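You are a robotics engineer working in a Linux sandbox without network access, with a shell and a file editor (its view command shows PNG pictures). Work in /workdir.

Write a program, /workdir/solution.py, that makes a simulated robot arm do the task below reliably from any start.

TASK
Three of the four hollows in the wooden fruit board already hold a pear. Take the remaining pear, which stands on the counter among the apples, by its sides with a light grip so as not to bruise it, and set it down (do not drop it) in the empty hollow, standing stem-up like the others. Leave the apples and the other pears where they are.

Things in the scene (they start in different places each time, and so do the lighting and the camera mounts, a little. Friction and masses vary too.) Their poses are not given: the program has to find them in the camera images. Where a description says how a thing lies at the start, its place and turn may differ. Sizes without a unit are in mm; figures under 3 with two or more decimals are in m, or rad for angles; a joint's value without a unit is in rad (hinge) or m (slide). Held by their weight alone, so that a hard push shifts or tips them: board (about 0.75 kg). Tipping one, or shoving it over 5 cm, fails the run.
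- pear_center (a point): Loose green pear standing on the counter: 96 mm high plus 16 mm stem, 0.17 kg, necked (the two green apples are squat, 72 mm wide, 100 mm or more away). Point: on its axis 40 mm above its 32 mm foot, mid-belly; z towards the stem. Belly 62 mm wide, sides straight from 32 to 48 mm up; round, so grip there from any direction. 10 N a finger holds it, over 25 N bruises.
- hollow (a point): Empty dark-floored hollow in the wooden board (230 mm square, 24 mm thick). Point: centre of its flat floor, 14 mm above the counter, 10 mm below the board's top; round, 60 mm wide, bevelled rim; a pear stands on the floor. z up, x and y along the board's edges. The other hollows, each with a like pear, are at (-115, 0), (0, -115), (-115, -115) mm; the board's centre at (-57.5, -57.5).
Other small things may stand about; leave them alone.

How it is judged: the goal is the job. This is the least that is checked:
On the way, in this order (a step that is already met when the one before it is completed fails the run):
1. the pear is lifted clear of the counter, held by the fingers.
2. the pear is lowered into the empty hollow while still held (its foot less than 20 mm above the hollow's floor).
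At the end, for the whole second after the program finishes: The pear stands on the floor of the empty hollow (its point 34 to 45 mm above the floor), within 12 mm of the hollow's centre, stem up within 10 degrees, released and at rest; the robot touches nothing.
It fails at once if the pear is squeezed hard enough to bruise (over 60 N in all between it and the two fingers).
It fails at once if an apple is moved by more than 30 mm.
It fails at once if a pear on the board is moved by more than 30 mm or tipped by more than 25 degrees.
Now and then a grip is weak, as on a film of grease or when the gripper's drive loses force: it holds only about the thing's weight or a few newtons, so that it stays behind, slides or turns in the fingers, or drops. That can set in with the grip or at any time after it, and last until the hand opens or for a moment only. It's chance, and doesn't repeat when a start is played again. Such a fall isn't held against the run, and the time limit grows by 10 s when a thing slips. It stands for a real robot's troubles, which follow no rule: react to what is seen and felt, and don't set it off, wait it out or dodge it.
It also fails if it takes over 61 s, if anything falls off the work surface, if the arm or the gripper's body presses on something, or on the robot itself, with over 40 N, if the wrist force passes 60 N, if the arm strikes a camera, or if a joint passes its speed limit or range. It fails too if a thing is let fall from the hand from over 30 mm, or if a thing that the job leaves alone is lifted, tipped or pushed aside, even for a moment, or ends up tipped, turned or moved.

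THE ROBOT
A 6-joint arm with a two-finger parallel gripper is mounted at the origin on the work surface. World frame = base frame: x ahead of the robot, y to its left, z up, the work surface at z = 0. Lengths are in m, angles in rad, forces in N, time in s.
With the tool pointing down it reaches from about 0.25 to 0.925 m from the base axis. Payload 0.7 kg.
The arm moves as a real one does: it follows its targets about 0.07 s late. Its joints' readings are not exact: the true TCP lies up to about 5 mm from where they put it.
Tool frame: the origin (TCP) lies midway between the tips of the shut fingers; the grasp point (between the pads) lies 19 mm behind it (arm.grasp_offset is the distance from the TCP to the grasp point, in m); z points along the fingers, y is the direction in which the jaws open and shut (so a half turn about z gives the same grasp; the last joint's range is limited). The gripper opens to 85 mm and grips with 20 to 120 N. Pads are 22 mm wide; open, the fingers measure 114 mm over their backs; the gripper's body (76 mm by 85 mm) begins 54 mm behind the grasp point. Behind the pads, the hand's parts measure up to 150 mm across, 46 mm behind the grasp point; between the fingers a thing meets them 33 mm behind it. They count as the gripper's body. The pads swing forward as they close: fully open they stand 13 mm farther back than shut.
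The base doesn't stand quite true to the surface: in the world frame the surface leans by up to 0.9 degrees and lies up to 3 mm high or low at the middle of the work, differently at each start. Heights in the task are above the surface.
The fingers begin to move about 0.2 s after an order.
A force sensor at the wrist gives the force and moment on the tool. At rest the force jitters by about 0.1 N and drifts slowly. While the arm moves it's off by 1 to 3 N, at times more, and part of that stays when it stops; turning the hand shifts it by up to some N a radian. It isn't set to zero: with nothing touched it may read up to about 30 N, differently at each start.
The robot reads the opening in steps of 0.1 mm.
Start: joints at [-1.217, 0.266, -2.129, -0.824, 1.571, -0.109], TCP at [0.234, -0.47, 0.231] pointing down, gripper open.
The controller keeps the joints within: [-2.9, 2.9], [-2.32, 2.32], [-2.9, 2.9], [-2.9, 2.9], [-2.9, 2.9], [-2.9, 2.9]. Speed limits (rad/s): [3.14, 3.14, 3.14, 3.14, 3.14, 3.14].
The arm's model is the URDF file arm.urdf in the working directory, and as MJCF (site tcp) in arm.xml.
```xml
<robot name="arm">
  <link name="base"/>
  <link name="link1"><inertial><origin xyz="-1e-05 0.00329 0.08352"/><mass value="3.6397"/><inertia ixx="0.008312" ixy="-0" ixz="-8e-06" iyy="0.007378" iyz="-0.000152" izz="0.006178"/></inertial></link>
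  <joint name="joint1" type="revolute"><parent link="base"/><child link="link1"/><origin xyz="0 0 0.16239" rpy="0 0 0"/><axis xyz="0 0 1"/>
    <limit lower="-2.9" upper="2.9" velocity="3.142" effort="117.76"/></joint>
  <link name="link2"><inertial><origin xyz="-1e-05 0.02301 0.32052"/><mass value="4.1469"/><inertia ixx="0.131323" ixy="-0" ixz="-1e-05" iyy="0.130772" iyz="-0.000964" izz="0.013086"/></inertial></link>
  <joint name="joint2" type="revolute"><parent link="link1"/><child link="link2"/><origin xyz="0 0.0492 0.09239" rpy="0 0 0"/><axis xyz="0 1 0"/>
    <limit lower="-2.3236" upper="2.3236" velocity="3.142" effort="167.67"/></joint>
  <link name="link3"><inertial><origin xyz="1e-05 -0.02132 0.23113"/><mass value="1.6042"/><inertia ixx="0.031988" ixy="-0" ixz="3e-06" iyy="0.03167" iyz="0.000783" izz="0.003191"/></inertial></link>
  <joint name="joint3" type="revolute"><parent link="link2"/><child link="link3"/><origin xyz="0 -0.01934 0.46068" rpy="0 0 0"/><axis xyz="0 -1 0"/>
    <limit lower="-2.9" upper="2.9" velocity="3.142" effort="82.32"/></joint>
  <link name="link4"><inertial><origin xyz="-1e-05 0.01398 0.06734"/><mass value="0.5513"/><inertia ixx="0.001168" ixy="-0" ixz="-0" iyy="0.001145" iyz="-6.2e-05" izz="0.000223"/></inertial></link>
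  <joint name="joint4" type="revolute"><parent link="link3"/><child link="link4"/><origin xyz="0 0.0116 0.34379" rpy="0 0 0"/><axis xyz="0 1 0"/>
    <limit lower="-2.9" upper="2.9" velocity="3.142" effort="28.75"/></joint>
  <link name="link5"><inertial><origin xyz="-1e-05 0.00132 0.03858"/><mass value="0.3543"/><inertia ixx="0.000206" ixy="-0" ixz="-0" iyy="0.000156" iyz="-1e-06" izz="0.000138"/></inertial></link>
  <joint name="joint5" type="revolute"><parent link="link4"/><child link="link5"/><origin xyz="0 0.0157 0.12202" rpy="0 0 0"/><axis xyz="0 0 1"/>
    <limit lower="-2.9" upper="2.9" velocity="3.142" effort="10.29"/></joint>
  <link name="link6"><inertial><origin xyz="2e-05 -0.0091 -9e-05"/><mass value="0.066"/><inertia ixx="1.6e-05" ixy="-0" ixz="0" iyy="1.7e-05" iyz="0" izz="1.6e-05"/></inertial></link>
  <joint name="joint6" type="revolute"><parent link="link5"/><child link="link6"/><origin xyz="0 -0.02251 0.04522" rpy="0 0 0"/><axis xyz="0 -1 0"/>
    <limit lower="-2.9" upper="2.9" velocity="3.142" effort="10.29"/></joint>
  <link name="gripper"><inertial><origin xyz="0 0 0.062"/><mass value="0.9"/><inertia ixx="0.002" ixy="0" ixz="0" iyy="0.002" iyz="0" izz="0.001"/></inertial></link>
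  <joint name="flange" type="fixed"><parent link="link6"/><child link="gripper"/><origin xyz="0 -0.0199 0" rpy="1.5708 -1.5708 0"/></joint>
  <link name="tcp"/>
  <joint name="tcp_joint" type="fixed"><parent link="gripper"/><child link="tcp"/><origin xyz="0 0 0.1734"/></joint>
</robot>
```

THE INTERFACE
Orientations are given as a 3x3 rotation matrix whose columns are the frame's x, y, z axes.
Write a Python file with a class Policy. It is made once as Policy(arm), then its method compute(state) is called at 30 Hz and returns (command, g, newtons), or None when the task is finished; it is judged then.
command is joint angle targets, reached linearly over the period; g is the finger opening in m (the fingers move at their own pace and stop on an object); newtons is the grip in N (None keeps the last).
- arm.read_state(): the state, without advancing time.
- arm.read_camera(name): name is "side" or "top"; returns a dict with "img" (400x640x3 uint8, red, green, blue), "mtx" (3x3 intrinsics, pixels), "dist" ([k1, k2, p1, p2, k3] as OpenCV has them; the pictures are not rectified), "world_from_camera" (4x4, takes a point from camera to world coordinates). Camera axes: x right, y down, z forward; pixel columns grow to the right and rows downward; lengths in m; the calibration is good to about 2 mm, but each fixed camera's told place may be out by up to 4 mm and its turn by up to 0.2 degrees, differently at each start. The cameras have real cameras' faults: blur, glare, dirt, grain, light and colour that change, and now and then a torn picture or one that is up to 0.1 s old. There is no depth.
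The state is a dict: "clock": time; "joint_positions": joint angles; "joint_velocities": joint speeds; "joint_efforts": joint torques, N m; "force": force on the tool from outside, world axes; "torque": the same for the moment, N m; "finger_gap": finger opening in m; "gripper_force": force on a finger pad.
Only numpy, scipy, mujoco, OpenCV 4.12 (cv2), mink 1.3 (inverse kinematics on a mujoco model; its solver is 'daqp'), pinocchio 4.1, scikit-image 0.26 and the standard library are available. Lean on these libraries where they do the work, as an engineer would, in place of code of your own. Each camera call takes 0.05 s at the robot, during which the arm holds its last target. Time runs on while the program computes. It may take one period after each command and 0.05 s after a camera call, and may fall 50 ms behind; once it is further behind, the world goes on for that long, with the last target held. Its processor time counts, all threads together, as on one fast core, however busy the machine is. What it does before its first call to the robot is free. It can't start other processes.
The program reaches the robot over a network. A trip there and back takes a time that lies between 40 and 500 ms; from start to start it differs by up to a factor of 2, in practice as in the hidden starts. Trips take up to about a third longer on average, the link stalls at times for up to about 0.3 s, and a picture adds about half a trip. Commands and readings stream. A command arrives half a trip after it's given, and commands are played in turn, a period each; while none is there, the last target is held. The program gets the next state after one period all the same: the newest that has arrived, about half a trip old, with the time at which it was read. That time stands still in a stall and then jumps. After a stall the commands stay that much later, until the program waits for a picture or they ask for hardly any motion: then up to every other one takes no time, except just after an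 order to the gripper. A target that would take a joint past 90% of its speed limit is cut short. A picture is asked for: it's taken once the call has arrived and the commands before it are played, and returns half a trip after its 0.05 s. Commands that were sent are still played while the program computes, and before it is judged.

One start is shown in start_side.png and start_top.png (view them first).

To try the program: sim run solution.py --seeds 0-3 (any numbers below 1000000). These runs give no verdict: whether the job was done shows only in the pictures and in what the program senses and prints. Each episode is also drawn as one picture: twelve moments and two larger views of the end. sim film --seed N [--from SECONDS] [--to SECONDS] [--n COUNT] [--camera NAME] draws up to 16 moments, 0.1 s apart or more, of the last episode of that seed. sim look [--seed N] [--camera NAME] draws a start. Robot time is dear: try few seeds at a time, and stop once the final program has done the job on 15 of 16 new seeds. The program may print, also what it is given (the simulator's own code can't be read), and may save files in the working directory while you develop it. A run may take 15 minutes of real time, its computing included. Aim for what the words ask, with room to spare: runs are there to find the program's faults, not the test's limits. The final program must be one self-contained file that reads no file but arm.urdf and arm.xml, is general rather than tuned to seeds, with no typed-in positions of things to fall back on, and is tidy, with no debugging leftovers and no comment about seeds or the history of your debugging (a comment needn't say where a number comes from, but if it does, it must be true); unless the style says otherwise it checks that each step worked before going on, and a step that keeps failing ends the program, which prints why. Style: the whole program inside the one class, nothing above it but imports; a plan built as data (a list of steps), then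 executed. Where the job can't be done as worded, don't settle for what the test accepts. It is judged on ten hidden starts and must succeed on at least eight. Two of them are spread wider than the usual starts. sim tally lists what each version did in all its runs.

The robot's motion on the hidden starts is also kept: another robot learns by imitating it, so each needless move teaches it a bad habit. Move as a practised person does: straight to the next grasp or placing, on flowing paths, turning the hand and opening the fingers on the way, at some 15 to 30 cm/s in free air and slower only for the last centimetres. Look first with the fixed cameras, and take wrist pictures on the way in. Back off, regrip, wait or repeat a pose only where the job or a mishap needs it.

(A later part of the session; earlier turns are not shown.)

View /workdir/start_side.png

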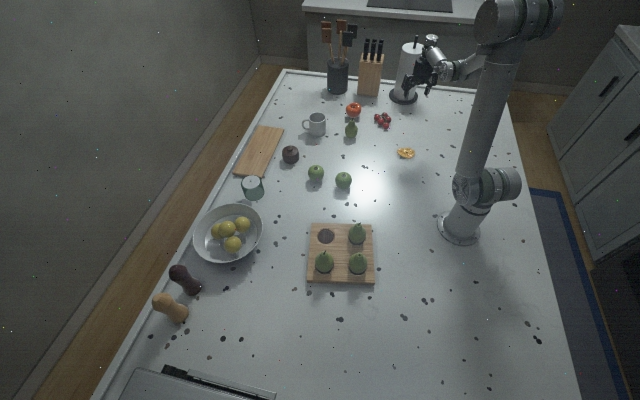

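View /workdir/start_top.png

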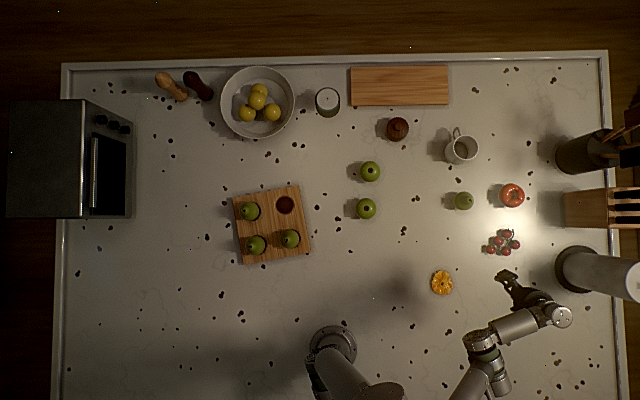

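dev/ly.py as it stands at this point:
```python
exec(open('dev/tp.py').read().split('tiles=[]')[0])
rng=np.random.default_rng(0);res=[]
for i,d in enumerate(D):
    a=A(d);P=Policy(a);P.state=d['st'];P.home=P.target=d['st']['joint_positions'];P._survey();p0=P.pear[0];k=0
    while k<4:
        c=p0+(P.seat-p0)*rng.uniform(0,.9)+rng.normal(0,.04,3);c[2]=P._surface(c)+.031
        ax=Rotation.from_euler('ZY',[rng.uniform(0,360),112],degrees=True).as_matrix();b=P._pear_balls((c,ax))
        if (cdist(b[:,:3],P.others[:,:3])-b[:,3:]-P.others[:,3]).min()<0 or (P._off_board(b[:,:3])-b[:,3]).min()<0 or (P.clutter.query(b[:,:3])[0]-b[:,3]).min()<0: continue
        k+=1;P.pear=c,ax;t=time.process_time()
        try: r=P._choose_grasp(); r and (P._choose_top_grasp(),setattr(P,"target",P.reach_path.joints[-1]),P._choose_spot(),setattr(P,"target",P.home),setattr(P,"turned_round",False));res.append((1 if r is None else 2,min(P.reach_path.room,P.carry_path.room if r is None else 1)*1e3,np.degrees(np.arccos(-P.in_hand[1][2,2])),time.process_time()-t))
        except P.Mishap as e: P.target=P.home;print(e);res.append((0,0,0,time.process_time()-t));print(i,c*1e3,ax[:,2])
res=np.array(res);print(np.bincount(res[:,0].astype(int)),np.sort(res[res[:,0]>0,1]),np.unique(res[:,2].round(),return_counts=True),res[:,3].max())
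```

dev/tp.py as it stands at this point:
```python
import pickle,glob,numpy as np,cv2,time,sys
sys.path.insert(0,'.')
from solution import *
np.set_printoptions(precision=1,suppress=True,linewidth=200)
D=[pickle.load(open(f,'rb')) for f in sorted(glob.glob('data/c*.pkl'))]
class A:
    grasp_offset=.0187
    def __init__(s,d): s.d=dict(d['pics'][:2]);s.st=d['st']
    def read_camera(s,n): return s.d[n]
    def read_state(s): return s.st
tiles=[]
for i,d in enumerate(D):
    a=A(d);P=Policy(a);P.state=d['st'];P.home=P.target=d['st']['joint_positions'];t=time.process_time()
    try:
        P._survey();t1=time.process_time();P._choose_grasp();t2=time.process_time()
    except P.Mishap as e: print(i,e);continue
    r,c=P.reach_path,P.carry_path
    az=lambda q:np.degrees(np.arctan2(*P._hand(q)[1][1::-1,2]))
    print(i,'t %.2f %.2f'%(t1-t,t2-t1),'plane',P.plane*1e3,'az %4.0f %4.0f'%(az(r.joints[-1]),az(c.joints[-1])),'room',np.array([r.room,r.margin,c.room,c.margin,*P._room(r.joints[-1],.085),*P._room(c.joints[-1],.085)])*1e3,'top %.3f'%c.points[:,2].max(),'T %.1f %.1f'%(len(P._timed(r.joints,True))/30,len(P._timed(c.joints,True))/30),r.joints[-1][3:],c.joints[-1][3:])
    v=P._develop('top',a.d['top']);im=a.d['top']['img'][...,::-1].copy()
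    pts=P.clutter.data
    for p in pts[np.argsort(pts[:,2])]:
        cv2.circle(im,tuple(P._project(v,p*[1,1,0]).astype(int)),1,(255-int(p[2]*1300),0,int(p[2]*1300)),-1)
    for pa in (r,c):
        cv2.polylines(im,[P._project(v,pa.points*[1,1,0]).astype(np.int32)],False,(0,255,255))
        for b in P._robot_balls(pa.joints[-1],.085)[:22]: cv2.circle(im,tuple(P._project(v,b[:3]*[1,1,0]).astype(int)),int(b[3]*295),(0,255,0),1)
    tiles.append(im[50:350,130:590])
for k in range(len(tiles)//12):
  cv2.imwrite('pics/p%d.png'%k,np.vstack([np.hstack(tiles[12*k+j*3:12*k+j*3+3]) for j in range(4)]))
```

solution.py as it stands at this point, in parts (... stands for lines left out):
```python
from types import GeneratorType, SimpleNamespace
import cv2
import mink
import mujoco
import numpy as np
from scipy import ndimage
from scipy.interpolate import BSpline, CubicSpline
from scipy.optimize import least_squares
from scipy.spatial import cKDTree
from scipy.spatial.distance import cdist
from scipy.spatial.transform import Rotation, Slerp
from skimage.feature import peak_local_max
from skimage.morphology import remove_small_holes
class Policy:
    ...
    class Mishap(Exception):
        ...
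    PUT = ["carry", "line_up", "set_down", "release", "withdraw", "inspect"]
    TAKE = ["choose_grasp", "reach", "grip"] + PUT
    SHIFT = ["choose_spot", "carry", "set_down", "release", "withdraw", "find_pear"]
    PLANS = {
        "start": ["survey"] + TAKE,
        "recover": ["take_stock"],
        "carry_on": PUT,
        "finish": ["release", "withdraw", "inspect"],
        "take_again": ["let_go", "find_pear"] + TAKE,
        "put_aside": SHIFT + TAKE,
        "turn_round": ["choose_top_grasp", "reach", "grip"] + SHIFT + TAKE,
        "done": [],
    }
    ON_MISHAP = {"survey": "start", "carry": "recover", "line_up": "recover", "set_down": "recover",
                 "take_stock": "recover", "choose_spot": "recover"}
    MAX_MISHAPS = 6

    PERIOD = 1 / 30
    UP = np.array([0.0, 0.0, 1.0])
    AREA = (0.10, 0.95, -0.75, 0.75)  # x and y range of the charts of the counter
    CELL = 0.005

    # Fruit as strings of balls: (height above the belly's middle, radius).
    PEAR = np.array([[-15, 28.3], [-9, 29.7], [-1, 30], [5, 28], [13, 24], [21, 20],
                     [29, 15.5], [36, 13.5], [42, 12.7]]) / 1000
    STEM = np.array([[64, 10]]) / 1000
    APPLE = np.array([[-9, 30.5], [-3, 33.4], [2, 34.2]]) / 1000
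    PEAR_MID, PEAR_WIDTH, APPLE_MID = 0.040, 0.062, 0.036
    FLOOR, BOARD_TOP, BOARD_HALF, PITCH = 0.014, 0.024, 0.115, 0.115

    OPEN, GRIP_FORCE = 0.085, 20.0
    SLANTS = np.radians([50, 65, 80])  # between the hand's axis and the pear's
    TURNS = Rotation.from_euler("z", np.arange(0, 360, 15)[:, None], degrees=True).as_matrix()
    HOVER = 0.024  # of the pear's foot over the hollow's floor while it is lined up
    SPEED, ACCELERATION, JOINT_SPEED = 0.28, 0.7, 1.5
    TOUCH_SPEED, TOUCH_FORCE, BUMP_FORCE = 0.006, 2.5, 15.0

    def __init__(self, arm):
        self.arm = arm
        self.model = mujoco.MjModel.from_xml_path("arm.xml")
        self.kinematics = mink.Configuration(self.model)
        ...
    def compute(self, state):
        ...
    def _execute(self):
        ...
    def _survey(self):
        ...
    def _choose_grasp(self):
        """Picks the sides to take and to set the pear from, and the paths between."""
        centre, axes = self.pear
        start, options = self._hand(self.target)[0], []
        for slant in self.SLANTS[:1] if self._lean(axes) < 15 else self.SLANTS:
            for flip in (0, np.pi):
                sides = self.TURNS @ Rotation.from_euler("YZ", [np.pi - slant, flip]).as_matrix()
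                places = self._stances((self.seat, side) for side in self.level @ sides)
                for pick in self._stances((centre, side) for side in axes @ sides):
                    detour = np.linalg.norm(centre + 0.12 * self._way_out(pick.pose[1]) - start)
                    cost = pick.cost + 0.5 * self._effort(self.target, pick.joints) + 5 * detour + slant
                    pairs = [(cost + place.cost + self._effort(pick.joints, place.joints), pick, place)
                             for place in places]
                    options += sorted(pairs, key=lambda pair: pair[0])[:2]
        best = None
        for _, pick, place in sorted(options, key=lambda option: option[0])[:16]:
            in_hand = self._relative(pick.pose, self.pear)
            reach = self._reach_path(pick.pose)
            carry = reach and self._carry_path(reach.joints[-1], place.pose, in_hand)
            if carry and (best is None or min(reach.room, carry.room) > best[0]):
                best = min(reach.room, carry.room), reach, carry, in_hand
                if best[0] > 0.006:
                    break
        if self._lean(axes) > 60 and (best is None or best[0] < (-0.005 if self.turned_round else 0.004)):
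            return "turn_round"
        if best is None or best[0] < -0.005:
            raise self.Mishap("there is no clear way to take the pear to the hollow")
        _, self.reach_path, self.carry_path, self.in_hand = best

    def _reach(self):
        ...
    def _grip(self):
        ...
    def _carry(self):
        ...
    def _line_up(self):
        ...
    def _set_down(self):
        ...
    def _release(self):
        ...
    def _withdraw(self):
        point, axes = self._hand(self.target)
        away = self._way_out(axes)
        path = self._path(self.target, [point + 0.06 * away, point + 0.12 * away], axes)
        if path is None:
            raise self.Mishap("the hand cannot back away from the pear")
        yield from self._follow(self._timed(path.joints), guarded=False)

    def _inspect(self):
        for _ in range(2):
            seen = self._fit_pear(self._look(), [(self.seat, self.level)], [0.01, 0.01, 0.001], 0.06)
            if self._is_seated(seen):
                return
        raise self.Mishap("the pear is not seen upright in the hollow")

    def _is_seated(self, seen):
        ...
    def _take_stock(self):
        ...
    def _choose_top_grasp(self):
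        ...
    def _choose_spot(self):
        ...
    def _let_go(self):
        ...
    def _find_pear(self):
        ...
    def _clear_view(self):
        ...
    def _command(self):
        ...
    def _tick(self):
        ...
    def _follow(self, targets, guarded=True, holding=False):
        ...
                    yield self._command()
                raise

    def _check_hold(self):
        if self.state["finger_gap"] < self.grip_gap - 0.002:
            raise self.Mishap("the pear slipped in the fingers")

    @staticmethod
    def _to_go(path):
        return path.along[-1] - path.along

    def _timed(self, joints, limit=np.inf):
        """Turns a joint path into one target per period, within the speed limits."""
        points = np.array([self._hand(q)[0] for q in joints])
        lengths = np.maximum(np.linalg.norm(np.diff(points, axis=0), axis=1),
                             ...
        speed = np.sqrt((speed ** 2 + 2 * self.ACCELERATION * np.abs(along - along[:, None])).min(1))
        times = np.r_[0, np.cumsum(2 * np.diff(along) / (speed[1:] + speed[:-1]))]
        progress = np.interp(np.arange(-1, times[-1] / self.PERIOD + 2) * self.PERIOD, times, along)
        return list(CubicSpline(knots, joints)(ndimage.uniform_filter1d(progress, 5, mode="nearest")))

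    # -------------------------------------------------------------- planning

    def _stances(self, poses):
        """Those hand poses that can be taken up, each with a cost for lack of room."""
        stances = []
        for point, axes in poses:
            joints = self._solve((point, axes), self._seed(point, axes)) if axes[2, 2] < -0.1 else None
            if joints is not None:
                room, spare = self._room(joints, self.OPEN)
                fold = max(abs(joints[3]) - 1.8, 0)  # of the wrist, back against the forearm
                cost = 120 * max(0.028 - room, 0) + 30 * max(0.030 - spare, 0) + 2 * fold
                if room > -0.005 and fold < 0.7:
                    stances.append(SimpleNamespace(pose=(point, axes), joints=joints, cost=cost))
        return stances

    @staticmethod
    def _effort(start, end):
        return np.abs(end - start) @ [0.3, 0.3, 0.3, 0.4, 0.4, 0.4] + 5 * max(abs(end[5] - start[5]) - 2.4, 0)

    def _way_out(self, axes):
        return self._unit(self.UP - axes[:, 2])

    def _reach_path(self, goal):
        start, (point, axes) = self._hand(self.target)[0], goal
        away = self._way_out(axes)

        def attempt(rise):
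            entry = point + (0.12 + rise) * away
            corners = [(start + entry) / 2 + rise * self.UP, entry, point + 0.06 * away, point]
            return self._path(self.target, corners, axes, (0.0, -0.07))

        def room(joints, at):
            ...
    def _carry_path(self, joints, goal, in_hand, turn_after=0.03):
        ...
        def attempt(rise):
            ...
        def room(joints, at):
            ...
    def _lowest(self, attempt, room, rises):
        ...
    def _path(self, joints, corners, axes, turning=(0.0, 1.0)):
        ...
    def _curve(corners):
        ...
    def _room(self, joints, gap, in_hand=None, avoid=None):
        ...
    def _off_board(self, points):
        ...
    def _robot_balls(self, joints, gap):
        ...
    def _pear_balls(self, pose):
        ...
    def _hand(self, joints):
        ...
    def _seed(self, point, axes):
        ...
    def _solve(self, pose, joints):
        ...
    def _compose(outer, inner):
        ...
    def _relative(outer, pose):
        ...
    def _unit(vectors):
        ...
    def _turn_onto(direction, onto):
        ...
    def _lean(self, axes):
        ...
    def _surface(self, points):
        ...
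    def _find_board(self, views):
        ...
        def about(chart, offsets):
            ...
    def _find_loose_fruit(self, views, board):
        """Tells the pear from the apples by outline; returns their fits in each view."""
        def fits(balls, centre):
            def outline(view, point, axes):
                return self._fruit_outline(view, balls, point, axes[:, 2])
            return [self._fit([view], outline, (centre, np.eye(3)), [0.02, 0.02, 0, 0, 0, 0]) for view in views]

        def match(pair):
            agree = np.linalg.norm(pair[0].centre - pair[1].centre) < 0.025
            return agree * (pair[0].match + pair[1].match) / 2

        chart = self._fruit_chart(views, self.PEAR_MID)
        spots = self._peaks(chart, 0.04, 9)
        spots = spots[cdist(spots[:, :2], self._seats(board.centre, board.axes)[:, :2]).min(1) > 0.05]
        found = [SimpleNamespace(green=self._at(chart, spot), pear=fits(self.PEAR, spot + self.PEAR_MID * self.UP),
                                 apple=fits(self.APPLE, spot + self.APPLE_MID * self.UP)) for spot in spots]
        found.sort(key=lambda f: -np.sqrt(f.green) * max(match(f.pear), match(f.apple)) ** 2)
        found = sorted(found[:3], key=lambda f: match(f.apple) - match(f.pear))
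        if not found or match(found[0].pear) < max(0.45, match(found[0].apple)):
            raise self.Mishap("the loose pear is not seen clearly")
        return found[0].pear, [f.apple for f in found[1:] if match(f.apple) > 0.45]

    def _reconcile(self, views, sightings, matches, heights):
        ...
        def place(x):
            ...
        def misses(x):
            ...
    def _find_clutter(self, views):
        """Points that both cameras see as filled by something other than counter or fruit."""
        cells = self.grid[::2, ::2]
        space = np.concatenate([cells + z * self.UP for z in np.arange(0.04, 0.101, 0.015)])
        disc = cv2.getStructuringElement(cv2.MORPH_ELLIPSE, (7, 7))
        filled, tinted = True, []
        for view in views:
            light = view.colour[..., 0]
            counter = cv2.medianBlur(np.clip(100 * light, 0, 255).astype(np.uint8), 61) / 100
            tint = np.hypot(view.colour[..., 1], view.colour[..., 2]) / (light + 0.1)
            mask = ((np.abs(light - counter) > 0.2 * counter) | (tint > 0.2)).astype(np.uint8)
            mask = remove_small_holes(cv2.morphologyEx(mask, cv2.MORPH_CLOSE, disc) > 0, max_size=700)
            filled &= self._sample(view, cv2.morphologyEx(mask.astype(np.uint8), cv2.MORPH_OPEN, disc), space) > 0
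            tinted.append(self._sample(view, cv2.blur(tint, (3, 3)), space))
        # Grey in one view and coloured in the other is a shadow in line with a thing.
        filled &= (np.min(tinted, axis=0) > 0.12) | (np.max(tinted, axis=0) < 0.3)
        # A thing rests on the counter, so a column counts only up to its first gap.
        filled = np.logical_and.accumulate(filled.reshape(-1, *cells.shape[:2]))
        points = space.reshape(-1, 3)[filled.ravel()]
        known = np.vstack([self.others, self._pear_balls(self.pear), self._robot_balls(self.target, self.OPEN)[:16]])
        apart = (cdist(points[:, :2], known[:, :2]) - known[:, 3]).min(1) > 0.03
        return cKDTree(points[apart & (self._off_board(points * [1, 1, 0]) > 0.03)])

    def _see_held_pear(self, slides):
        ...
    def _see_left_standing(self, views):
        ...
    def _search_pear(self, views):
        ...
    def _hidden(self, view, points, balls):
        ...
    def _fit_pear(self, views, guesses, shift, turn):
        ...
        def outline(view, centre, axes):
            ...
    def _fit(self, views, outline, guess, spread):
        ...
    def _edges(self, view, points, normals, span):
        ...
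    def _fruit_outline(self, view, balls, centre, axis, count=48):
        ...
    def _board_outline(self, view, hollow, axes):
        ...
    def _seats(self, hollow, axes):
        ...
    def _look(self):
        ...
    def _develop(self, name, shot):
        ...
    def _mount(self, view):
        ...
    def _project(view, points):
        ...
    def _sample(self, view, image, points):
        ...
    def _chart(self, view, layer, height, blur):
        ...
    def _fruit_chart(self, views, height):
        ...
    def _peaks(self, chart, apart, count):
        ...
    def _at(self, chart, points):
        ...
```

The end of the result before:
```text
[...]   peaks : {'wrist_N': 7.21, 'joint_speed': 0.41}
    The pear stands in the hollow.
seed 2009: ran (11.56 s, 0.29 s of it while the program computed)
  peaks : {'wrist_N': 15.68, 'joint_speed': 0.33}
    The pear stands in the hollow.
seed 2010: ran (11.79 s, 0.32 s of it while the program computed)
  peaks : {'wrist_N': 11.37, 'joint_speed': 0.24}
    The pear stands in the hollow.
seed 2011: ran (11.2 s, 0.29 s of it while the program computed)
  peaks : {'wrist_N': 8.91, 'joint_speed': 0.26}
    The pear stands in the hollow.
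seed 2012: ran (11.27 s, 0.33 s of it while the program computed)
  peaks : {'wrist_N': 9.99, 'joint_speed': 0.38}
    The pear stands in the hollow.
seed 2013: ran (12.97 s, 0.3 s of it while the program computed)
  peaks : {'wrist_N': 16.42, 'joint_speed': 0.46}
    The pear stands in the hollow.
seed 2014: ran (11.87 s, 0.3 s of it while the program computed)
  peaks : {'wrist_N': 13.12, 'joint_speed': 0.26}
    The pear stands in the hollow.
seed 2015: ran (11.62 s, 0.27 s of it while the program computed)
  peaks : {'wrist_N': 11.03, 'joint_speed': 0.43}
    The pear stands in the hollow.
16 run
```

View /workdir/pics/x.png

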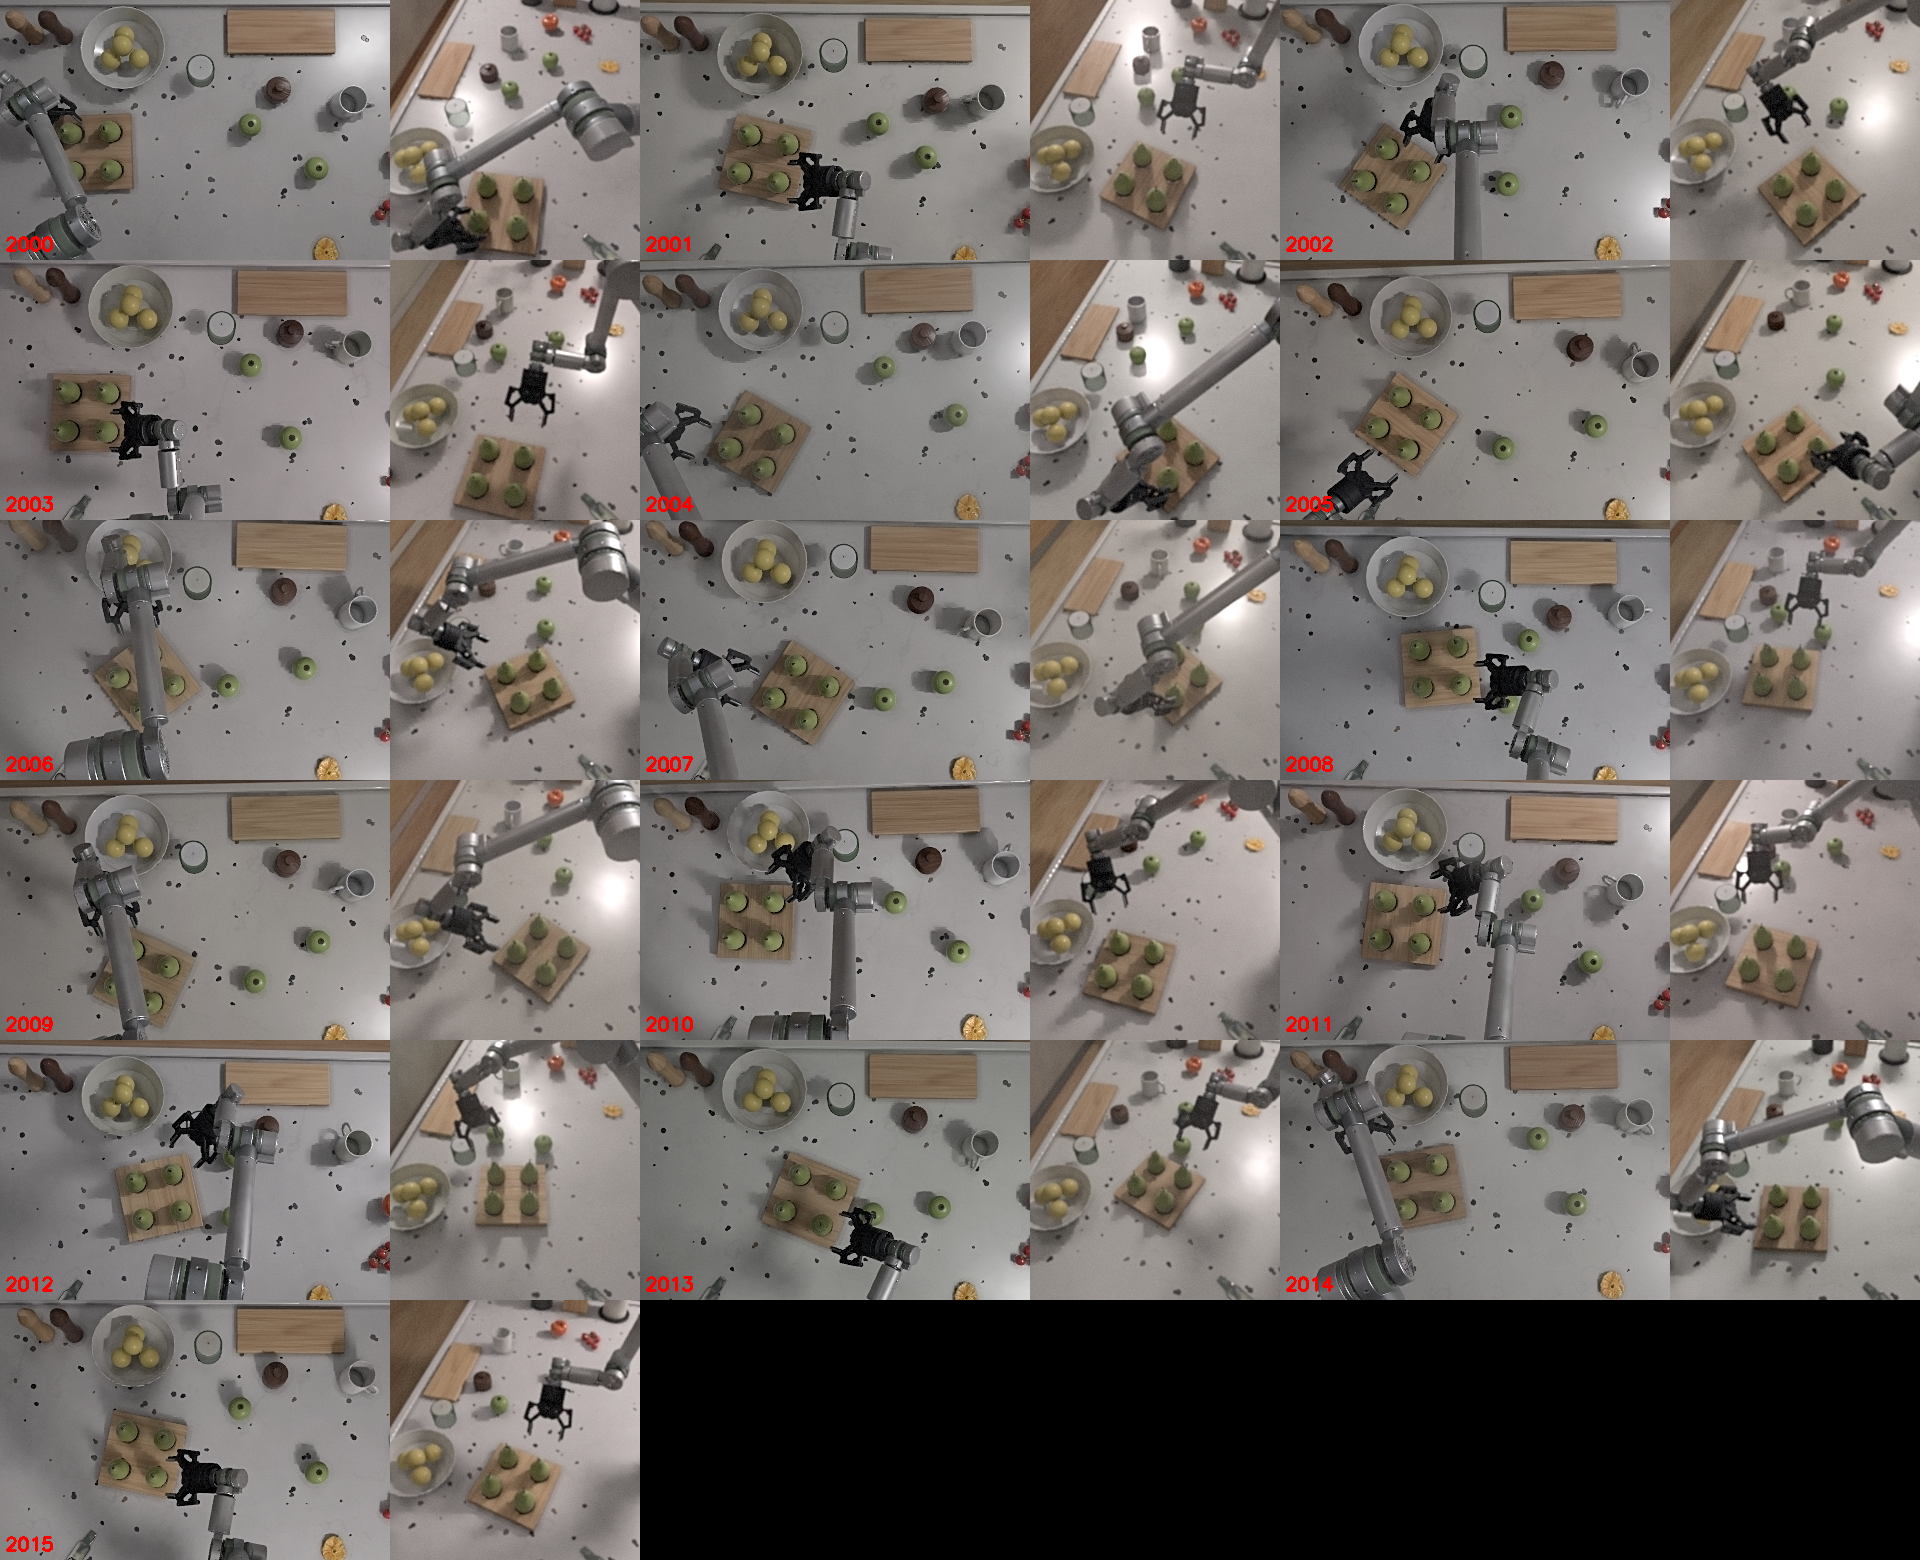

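```bash
cd /workdir; cp solution.py dev/v1.py; python - <<'E'
exec(open('dev/ed.py').read())
between("    def _stances","    @staticmethod\n    def _effort",'''    def _stances(self, poses):
        """Those hand poses that can be taken up and left again, each with a cost for lack of room."""
        stances = []
        for point, axes in poses:
            joints = self._solve((point, axes), self._seed(point, axes)) if axes[2, 2] < -0.1 else None
            if joints is None:
                continue
            backed = self._solve((point + self.BACK_OFF * self._way_out(axes), axes), joints)
            if backed is None:
                continue
            room, spare = np.minimum(self._room(joints, self.OPEN), self._room(backed, self.OPEN))
            fold = max(abs(joints[3]) - 1.8, 0)  # of the wrist, back against the forearm
            stretch = max(1.0 - abs(backed[2]), 0)  # of the elbow
            cost = 120 * max(0.028 - room, 0) + 30 * max(0.030 - spare, 0) + 40 * max(-spare, 0) + 2 * (fold + stretch)
            if room > -0.005 and fold < 0.7 and stretch < 0.6:
                stances.append(SimpleNamespace(pose=(point, axes), joints=joints, cost=cost))
        return stances

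''')
rep("    SPEED, ACC","    BACK_OFF = 0.12  # how far from the pear the hand comes in and leaves\n    SPEED, ACC")
rep("centre + 0.12 * self._way_out","centre + self.BACK_OFF * self._way_out")
rep("(0.12 + rise) * away","self.BACK_OFF * away + rise * self.UP")
between("        path = self._path(self.target, [point + 0.06 * away, point + 0.12","    def _inspect",'''        for distance in (self.BACK_OFF, 0.7 * self.BACK_OFF):
            path = self._path(self.target, [point + distance * away], axes)
            if path:
                yield from self._follow(self._timed(path.joints), guarded=False)
                return
        raise self.Mishap("the hand cannot back away from the pear")

''')
rep("np.arange(0.04, 0.101, 0.015)","np.arange(0.04, 0.3, 0.015)")
rep("(tint > 0.2)).astype","(light < 0.35) | (tint > 0.2)).astype")
rep('''        return cKDTree(points[apart &''','''        # Close to the work, shadows in line with things would read as far too tall.
        lane = cdist(points[:, :2], np.linspace(self.pear[0], self.hollow, 12)[:, :2]).min(1) < 0.17
        apart &= ~lane | (points[:, 2] < 0.105)
        return cKDTree(points[apart &''')
save()
t=open('dev/tp.py').read().replace("255-int(p[2]*1300),0,int(p[2]*1300)","255-int(p[2]*850),int(p[2]*850)*(p[2]>.2).item(),int(p[2]*850)").replace("im[50:350,130:590]","im[50:350,60:620]")
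open('dev/tp.py','w').write(t)
E
export OMP_NUM_THREADS=1; python dev/tp.py; python dev/wide.py
```

View /workdir/pics/p1.png

```text
0 t 0.22 0.11 plane [ 0.5 -0.5  5.5] az -105  -45 room [ 27.7   7.7  23.   14.8  31.6  17.1  17.8 100. ] top 0.120 T 2.4 2.4 [-1.4  0.7 -1.4] [-1.6  0.7 -1.7]
1 t 0.19 0.15 plane [-0.3  2.1 10.5] az   30  105 room [ 31.6   0.7  22.8   6.4  31.6  16.8  36.  100. ] top 0.185 T 1.8 3.3 [-1.5  2.4  1.4] [-1.2  2.4  1.3]
2 t 0.21 0.13 plane [ 0.1  0.  13.2] az   60   90 room [31.6 13.5 17.7 11.1 31.6  6.9 31.8 49. ] top 0.159 T 2.1 1.9 [-1.3  2.4  1.1] [-1.2  2.4  1.1]
3 t 0.23 0.18 plane [-0.3  3.1  0.2] az   90 -150 room [ 31.6   5.6  26.1  10.   31.6  10.5  31.1 100. ] top 0.208 T 2.8 3.0 [-0.5  2.3  0.9] [0.1 1.6 0. ]
4 t 0.21 0.16 plane [-0.1 -2.2  0.4] az   90  120 room [31.6 15.  17.1  1.6 31.6 21.7 31.  14.8] top 0.158 T 2.4 1.9 [-0.3  2.2  0.7] [-0.2  2.2  0.6]
5 t 0.20 0.16 plane [ 0.  -1.4  2. ] az -120  150 room [ 20.   -6.2  17.2   3.9  20.  -11.2  34.7   3.9] top 0.158 T 2.7 2.4 [-0.9  0.8 -1.1] [0.1 2.  0.4]
6 t 0.20 0.12 plane [ 0.1 -0.8 11.6] az  105  135 room [30.6 10.4 23.3  8.6 30.6  4.1 43.5 47.8] top 0.122 T 2.5 2.6 [-0.1  2.1  0.5] [-0.3  2.3  0.8]
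7 t 0.20 0.14 plane [-0.1  1.3  8.8] az   75  135 room [31.6 18.9 22.4  9.2 31.6 34.7 45.6 67.1] top 0.184 T 1.6 2.8 [-0.5  2.2  0.6] [-0.3  2.1  0.6]
8 t 0.20 0.26 plane [-0.6 -3.7  3.4] az -120  -75 room [ 25.7 -18.6  13.7  -6.3  31.6 -13.3  31.7 100. ] top 0.184 T 2.8 2.9 [-0.6  0.8 -1. ] [-0.6  0.9 -0.8]
9 t 0.20 0.15 plane [-0.3 -4.5  8.3] az  120  135 room [ 31.6 -14.3  17.5   6.4  31.6 -10.9  32.6  39.5] top 0.158 T 2.9 1.9 [0.  2.  0.4] [-0.2  2.   0.4]
10 t 0.21 0.20 plane [ 0.3 -2.9  2.5] az -120  -75 room [ 25.5 -12.2  26.5   3.1  31.6 -14.4  30.9 100. ] top 0.209 T 2.6 3.2 [-0.7  0.8 -1.1] [-0.6  0.8 -0.9]
11 t 0.22 0.15 plane [ 0.  -0.  -1.9] az   45  105 room [ 31.6  19.4  21.4   4.3  31.6  32.3  30.9 100. ] top 0.183 T 1.6 3.1 [-1.   2.4  1. ] [-1.2  2.4  1.2]
12 t 0.20 0.12 plane [-0.1 -0.4  9.1] az  -75 -105 room [27.9  9.4 10.9 10.9 27.9 29.5 10.4 61.3] top 0.119 T 2.9 1.8 [-1.9  0.7  1.3] [-0.4  0.9  2.4]
13 t 0.21 0.15 plane [0.4 0.4 1.3] az  -75  -45 room [ 28.7   8.7  21.7  12.4  31.6 -10.7  31.6 100. ] top 0.184 T 3.0 2.4 [-1.7  0.7  1.4] [-1.4  0.7  1.6]
14 t 0.20 0.11 plane [ 0.1 -4.6  3.4] az   75   90 room [31.6 21.  22.6 14.5 31.6 22.8 30.8 78.1] top 0.119 T 3.1 1.7 [-1.1  2.4 -1.6] [-1.5  2.4 -1.6]
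15 t 0.18 0.28 plane [ 0.  -0.8 -4.7] az  -75   60 room [27.2  9.7 20.6  8.5 27.2 -1.9 30.9 30.9] top 0.137 T 2.8 2.4 [-2.1  0.7  1.3] [-2.2  2.2 -0.7]
16 t 0.21 0.14 plane [0.9 1.2 9.1] az   90  135 room [31.6 16.1 22.3  3.8 31.6 45.7 30.9 46.5] top 0.185 T 1.8 2.7 [-0.3  2.1  0.5] [0.  2.1 0.5]
17 t 0.21 0.28 plane [-0.3  1.3  3.8] az   30   90 room [  6.2   5.1  14.9  14.    6.2  33.   42.5 100. ] top 0.183 T 2.1 2.3 [-2.2  2.4 -1.2] [-1.4  2.4 -1.9]
18 t 0.21 0.18 plane [ 0.3  0.5 -2.8] az -165  135 room [ 24.3  -3.5  21.4   6.4  24.3 -10.3  32.8 100. ] top 0.183 T 2.4 2.8 [-0.3  1.1 -0.5] [-0.3  2.2  0.7]
19 t 0.21 0.14 plane [0.5 0.9 3.9] az   60  105 room [ 31.6  11.3  21.8  14.   31.6  12.6  31.9 100. ] top 0.184 T 2.4 2.3 [-1.7  2.4  1.4] [-1.4  2.4  1.2]
20 t 0.18 0.16 plane [ 0.1  0.4 -2.7] az  165 -135 room [ 23.7   0.3  27.   12.2  31.6   5.7  45.6 100. ] top 0.237 T 2.4 3.3 [ 0.2  1.4 -0.1] [ 0.2  1.4 -0.2]
21 t 0.18 0.14 plane [-0.2 -0.1 -0.2] az  105  -90 room [29.7 15.9 21.6  4.2 29.7 -5.4 45.6 61.5] top 0.183 T 2.1 3.2 [-0.3  2.   0.4] [-0.   1.  -0.6]
22 t 0.19 0.10 plane [ 0.2 -0.3  2.5] az  180  120 room [27.1  7.9 20.6  7.3 27.1  7.3 31.1 83.5] top 0.139 T 2.2 2.1 [-0.1  1.2 -0.3] [-0.4  2.2  0.7]
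23 t 0.18 0.12 plane [-0.  -0.8  0.5] az   45   75 room [24.4 23.8 17.1  2.5 24.4 20.6 45.2 43.5] top 0.158 T 2.4 1.8 [-2.1  2.4 -1.3] [-1.8  2.4 -1.4]
[ 0.7   0.63  0.47  0.63  0.33  0.13  2.    0.36 -0.38  0.39  0.04] [0.85 0.86 0.95 0.88 0.58 0.53 2.   0.71 0.01 0.63 0.4 ]
fail [ 0.3  -0.49  0.04] [0.27 0.16 0.01] [-0.43  0.9   0.  ]
[[-0.95 -0.95  0.09  0.64  2.13  1.47  1.43]
 [ 7.14  8.05  0.11  0.77  2.13  1.61  1.85]
 [26.91 21.63  0.15  1.22  2.35  2.33  3.13]
 [31.57 26.17  1.38  1.54  2.73  3.37  4.83]]
```

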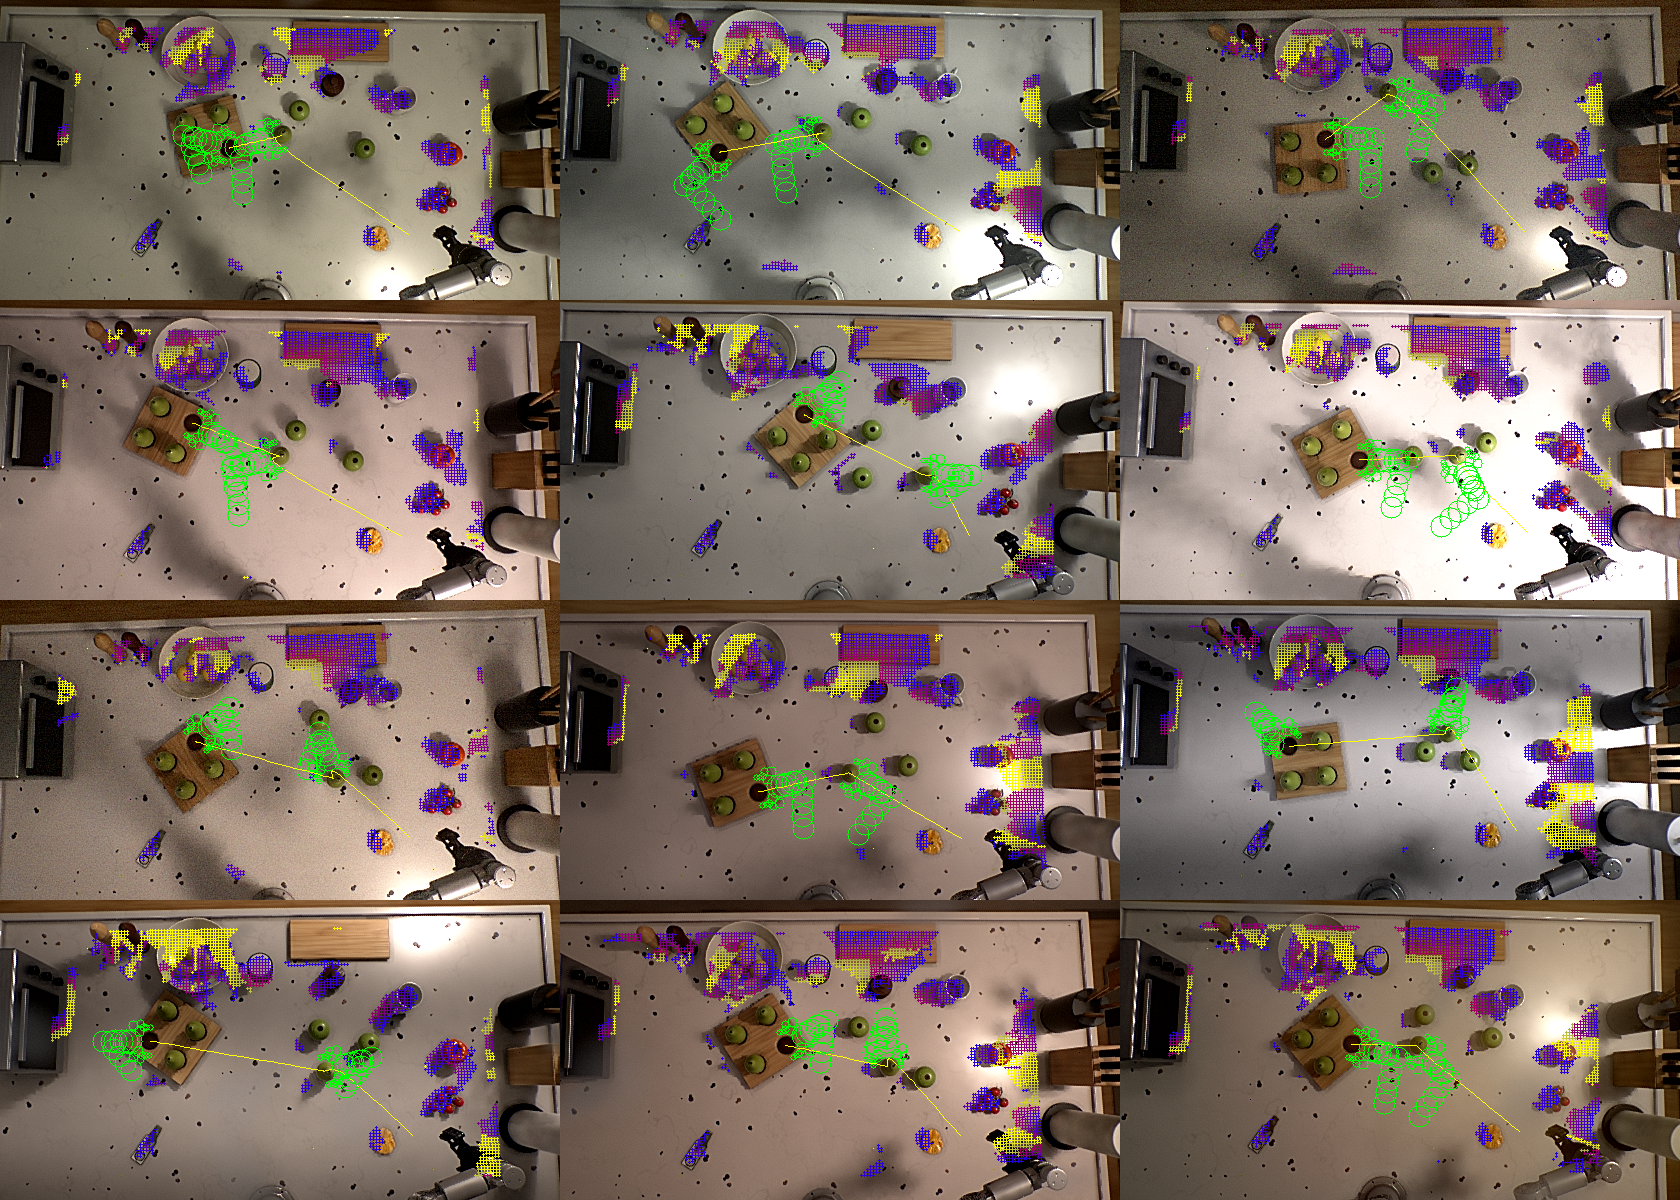

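```bash
cd /workdir; python - <<'E'
exec(open('dev/ed.py').read())
rep("(0.10, 0.95, -0.75, 0.75)","(0.10, 0.95, -0.85, 0.85)")
rep("40:-40:4","60:-60:4")
rep('''            filled &= self._sample(view, cv2.morphologyEx(mask.astype(np.uint8), cv2.MORPH_OPEN, disc), space) > 0
''','''            mask = cv2.morphologyEx(mask.astype(np.uint8), cv2.MORPH_OPEN, disc)
            mask[[0, -1]] = 1  # what is out of frame may be filled
            filled &= self._sample(view, mask, space) > 0
''')
rep('''            cost = 120 * max(0.028 - room, 0) + 30 * max(0.030 - spare, 0) + 40 * max(-spare, 0) + 2 * (fold + stretch)
''','''            cost = (np.interp(room, [-0.005, 0.015, 0.028], [10, 1.6, 0])
                    + np.interp(spare, [-0.045, 0, 0.03], [4, 0.9, 0]) + 2 * (fold + stretch))
''')
rep("# x and y range","# x and y range")
rep('''        spots = self._peaks(chart, 0.04, 9)''','''        spots = self._peaks(chart, 0.04, 9)''')
save()
E
export OMP_NUM_THREADS=1; python dev/tp.py | cut -c1-140; python dev/wide.py; python dev/ly.py | cut -c1-80 | tail -8; awk 'length>120' solution.py
```

View /workdir/pics/p1.png

```text
0 t 0.26 0.12 plane [ 0.5 -0.5  5.5] az -105  -30 room [ 27.7   7.7  23.   14.8  31.6  17.1  25.9 100. ] top 0.120 T 2.4 2.4 [-1.4  0.7 -1.4
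1 t 0.24 0.16 plane [-0.3  2.1 10.5] az   30  105 room [ 31.6   0.7  22.8   6.4  31.6  16.8  36.  100. ] top 0.185 T 1.8 3.3 [-1.5  2.4  1.4
2 t 0.25 0.12 plane [ 0.1  0.  13.2] az   60   90 room [31.6 13.5 17.7 11.1 31.6  6.9 31.8 49. ] top 0.159 T 2.1 1.9 [-1.3  2.4  1.1] [-1.2 
3 t 0.25 0.18 plane [-0.3  3.1  0.2] az   90 -150 room [ 31.6   5.6  26.1  10.   31.6  10.5  31.1 100. ] top 0.208 T 2.8 3.0 [-0.5  2.3  0.9
4 t 0.24 0.15 plane [-0.1 -2.2  0.4] az   90  120 room [31.6 15.  17.1  1.6 31.6 21.7 31.  14.8] top 0.158 T 2.4 1.9 [-0.3  2.2  0.7] [-0.2 
5 t 0.21 0.16 plane [ 0.  -1.4  2. ] az -120  150 room [ 20.   -6.2  17.2   3.9  20.  -11.2  34.7   3.9] top 0.158 T 2.7 2.4 [-0.9  0.8 -1.1
6 t 0.24 0.13 plane [ 0.1 -0.8 11.6] az  105  135 room [30.6 10.4 23.3  8.6 30.6  4.1 43.5 47.8] top 0.122 T 2.5 2.6 [-0.1  2.1  0.5] [-0.3 
7 t 0.24 0.16 plane [-0.1  1.3  8.8] az   75  135 room [31.6 18.9 22.4  9.2 31.6 34.7 45.6 67.1] top 0.184 T 1.6 2.8 [-0.5  2.2  0.6] [-0.3 
8 t 0.25 0.28 plane [-0.6 -3.7  3.4] az -120  -75 room [ 25.7 -18.6  13.7  -6.3  31.6 -13.3  31.7 100. ] top 0.184 T 2.8 2.9 [-0.6  0.8 -1. 
9 t 0.25 0.18 plane [-0.3 -4.5  8.3] az  120  135 room [ 31.6 -14.3  17.5   6.4  31.6 -10.9  32.6  39.5] top 0.158 T 2.9 1.9 [0.  2.  0.4] [
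10 t 0.25 0.20 plane [ 0.3 -2.9  2.5] az -120  -75 room [ 25.5 -12.2  26.5   3.1  31.6 -14.4  30.9 100. ] top 0.209 T 2.6 3.2 [-0.7  0.8 -1.
11 t 0.24 0.15 plane [ 0.  -0.  -1.9] az   45  105 room [ 31.6  19.4  21.4   4.3  31.6  32.3  30.9 100. ] top 0.183 T 1.6 3.1 [-1.   2.4  1.
12 t 0.26 0.20 plane [-0.1 -0.4  9.1] az  -90  105 room [16.1  0.2 18.2  7.  16.1 23.3 31.  57. ] top 0.184 T 2.9 2.9 [-1.4  0.7 -1.4] [-0.9
13 t 0.25 0.17 plane [0.4 0.4 1.3] az  -75  -45 room [ 28.7   8.7  21.7  12.4  31.6 -10.7  31.6 100. ] top 0.184 T 3.0 2.4 [-1.7  0.7  1.4] 
14 t 0.24 0.13 plane [ 0.1 -4.6  3.4] az   75   90 room [31.6 21.  22.6 14.5 31.6 22.8 30.8 78.1] top 0.119 T 3.1 1.7 [-1.1  2.4 -1.6] [-1.5
15 t 0.22 0.17 plane [ 0.  -0.8 -4.7] az  -75   60 room [27.2  9.7 20.6  8.5 27.2 -1.9 30.9 30.9] top 0.137 T 2.8 2.4 [-2.1  0.7  1.3] [-2.2
16 t 0.24 0.16 plane [0.9 1.2 9.1] az   90  135 room [31.6 16.1 22.3  3.8 31.6 45.7 30.9 46.5] top 0.185 T 1.8 2.7 [-0.3  2.1  0.5] [0.  2.1
17 t 0.21 0.18 plane [-0.3  1.3  3.8] az -120  120 room [ 23.2  -2.   21.9  10.   23.2 -18.4  31.  100. ] top 0.183 T 2.3 2.5 [-1.1  0.7 -1.
18 t 0.25 0.18 plane [ 0.3  0.5 -2.8] az -165  135 room [ 24.3  -3.5  21.4   6.4  24.3 -10.3  32.8 100. ] top 0.183 T 2.4 2.8 [-0.3  1.1 -0.
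19 t 0.26 0.15 plane [0.5 0.9 3.9] az   60  105 room [ 31.6  11.3  21.8  14.   31.6  12.6  31.9 100. ] top 0.184 T 2.4 2.3 [-1.7  2.4  1.4] 
20 t 0.23 0.20 plane [ 0.1  0.4 -2.7] az  165 -135 room [ 23.7   0.3  27.   12.2  31.6   5.7  45.6 100. ] top 0.237 T 2.4 3.3 [ 0.2  1.4 -0.
21 t 0.23 0.18 plane [-0.2 -0.1 -0.2] az  105  -90 room [29.7 15.9 21.6  4.2 29.7 -5.4 45.6 61.5] top 0.183 T 2.1 3.2 [-0.3  2.   0.4] [-0. 
22 t 0.27 0.13 plane [ 0.2 -0.3  2.5] az  180  120 room [27.1  7.9 20.6  7.3 27.1  7.3 31.1 83.5] top 0.139 T 2.2 2.1 [-0.1  1.2 -0.3] [-0.4
23 t 0.23 0.14 plane [-0.  -0.8  0.5] az   45   75 room [24.4 23.8 17.1  2.5 24.4 20.6 45.2 43.5] top 0.158 T 2.4 1.8 [-2.1  2.4 -1.3] [-1.8
[ 0.7   0.63  0.47  0.63  0.33  0.13  2.    0.36 -0.38  0.39  0.04] [0.85 0.86 0.95 0.88 0.58 0.53 2.   0.71 0.01 0.63 0.4 ]
fail [ 0.43 -0.32  0.04] [0.37 0.36 0.01] [-0.85  0.53  0.  ]
fail [ 0.3  -0.49  0.04] [0.27 0.16 0.01] [-0.43  0.9   0.  ]
[[ 3.26  3.26  0.1   0.64  2.13  1.47  1.43]
 [ 8.6   9.8   0.11  0.78  2.13  1.61  1.84]
 [25.78 22.17  0.16  1.31  2.34  2.33  3.13]
 [31.57 27.01  0.98  1.58  2.77  3.37  4.83]]
12 [623.8  -4.6  30.8] [ 0.9  0.1 -0.4]
there is no room to put the pear down
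19 [452.7 143.   32. ] [ 0.8  0.5 -0.4]
the pear lies where the fingers have no room
20 [ 577.9 -108.4   31.4] [ 0.6 -0.7 -0.4]
[ 5 78 13] [-4.8 -3.7 -3.7 -0.   2.2  4.1  6.2  6.3  6.6  8.6  8.6  8.7  8.7  8.
 14.6 16.7 16.9 17.  17.2 17.2 17.3 17.3 17.3 17.3 17.4 17.4 17.4 17.6 17.6 17.7
 18.5 18.5 18.5 18.5 18.6 23.6 23.6 23.6 23.7 23.8 23.8 23.9 23.9] (array([  0.,
```

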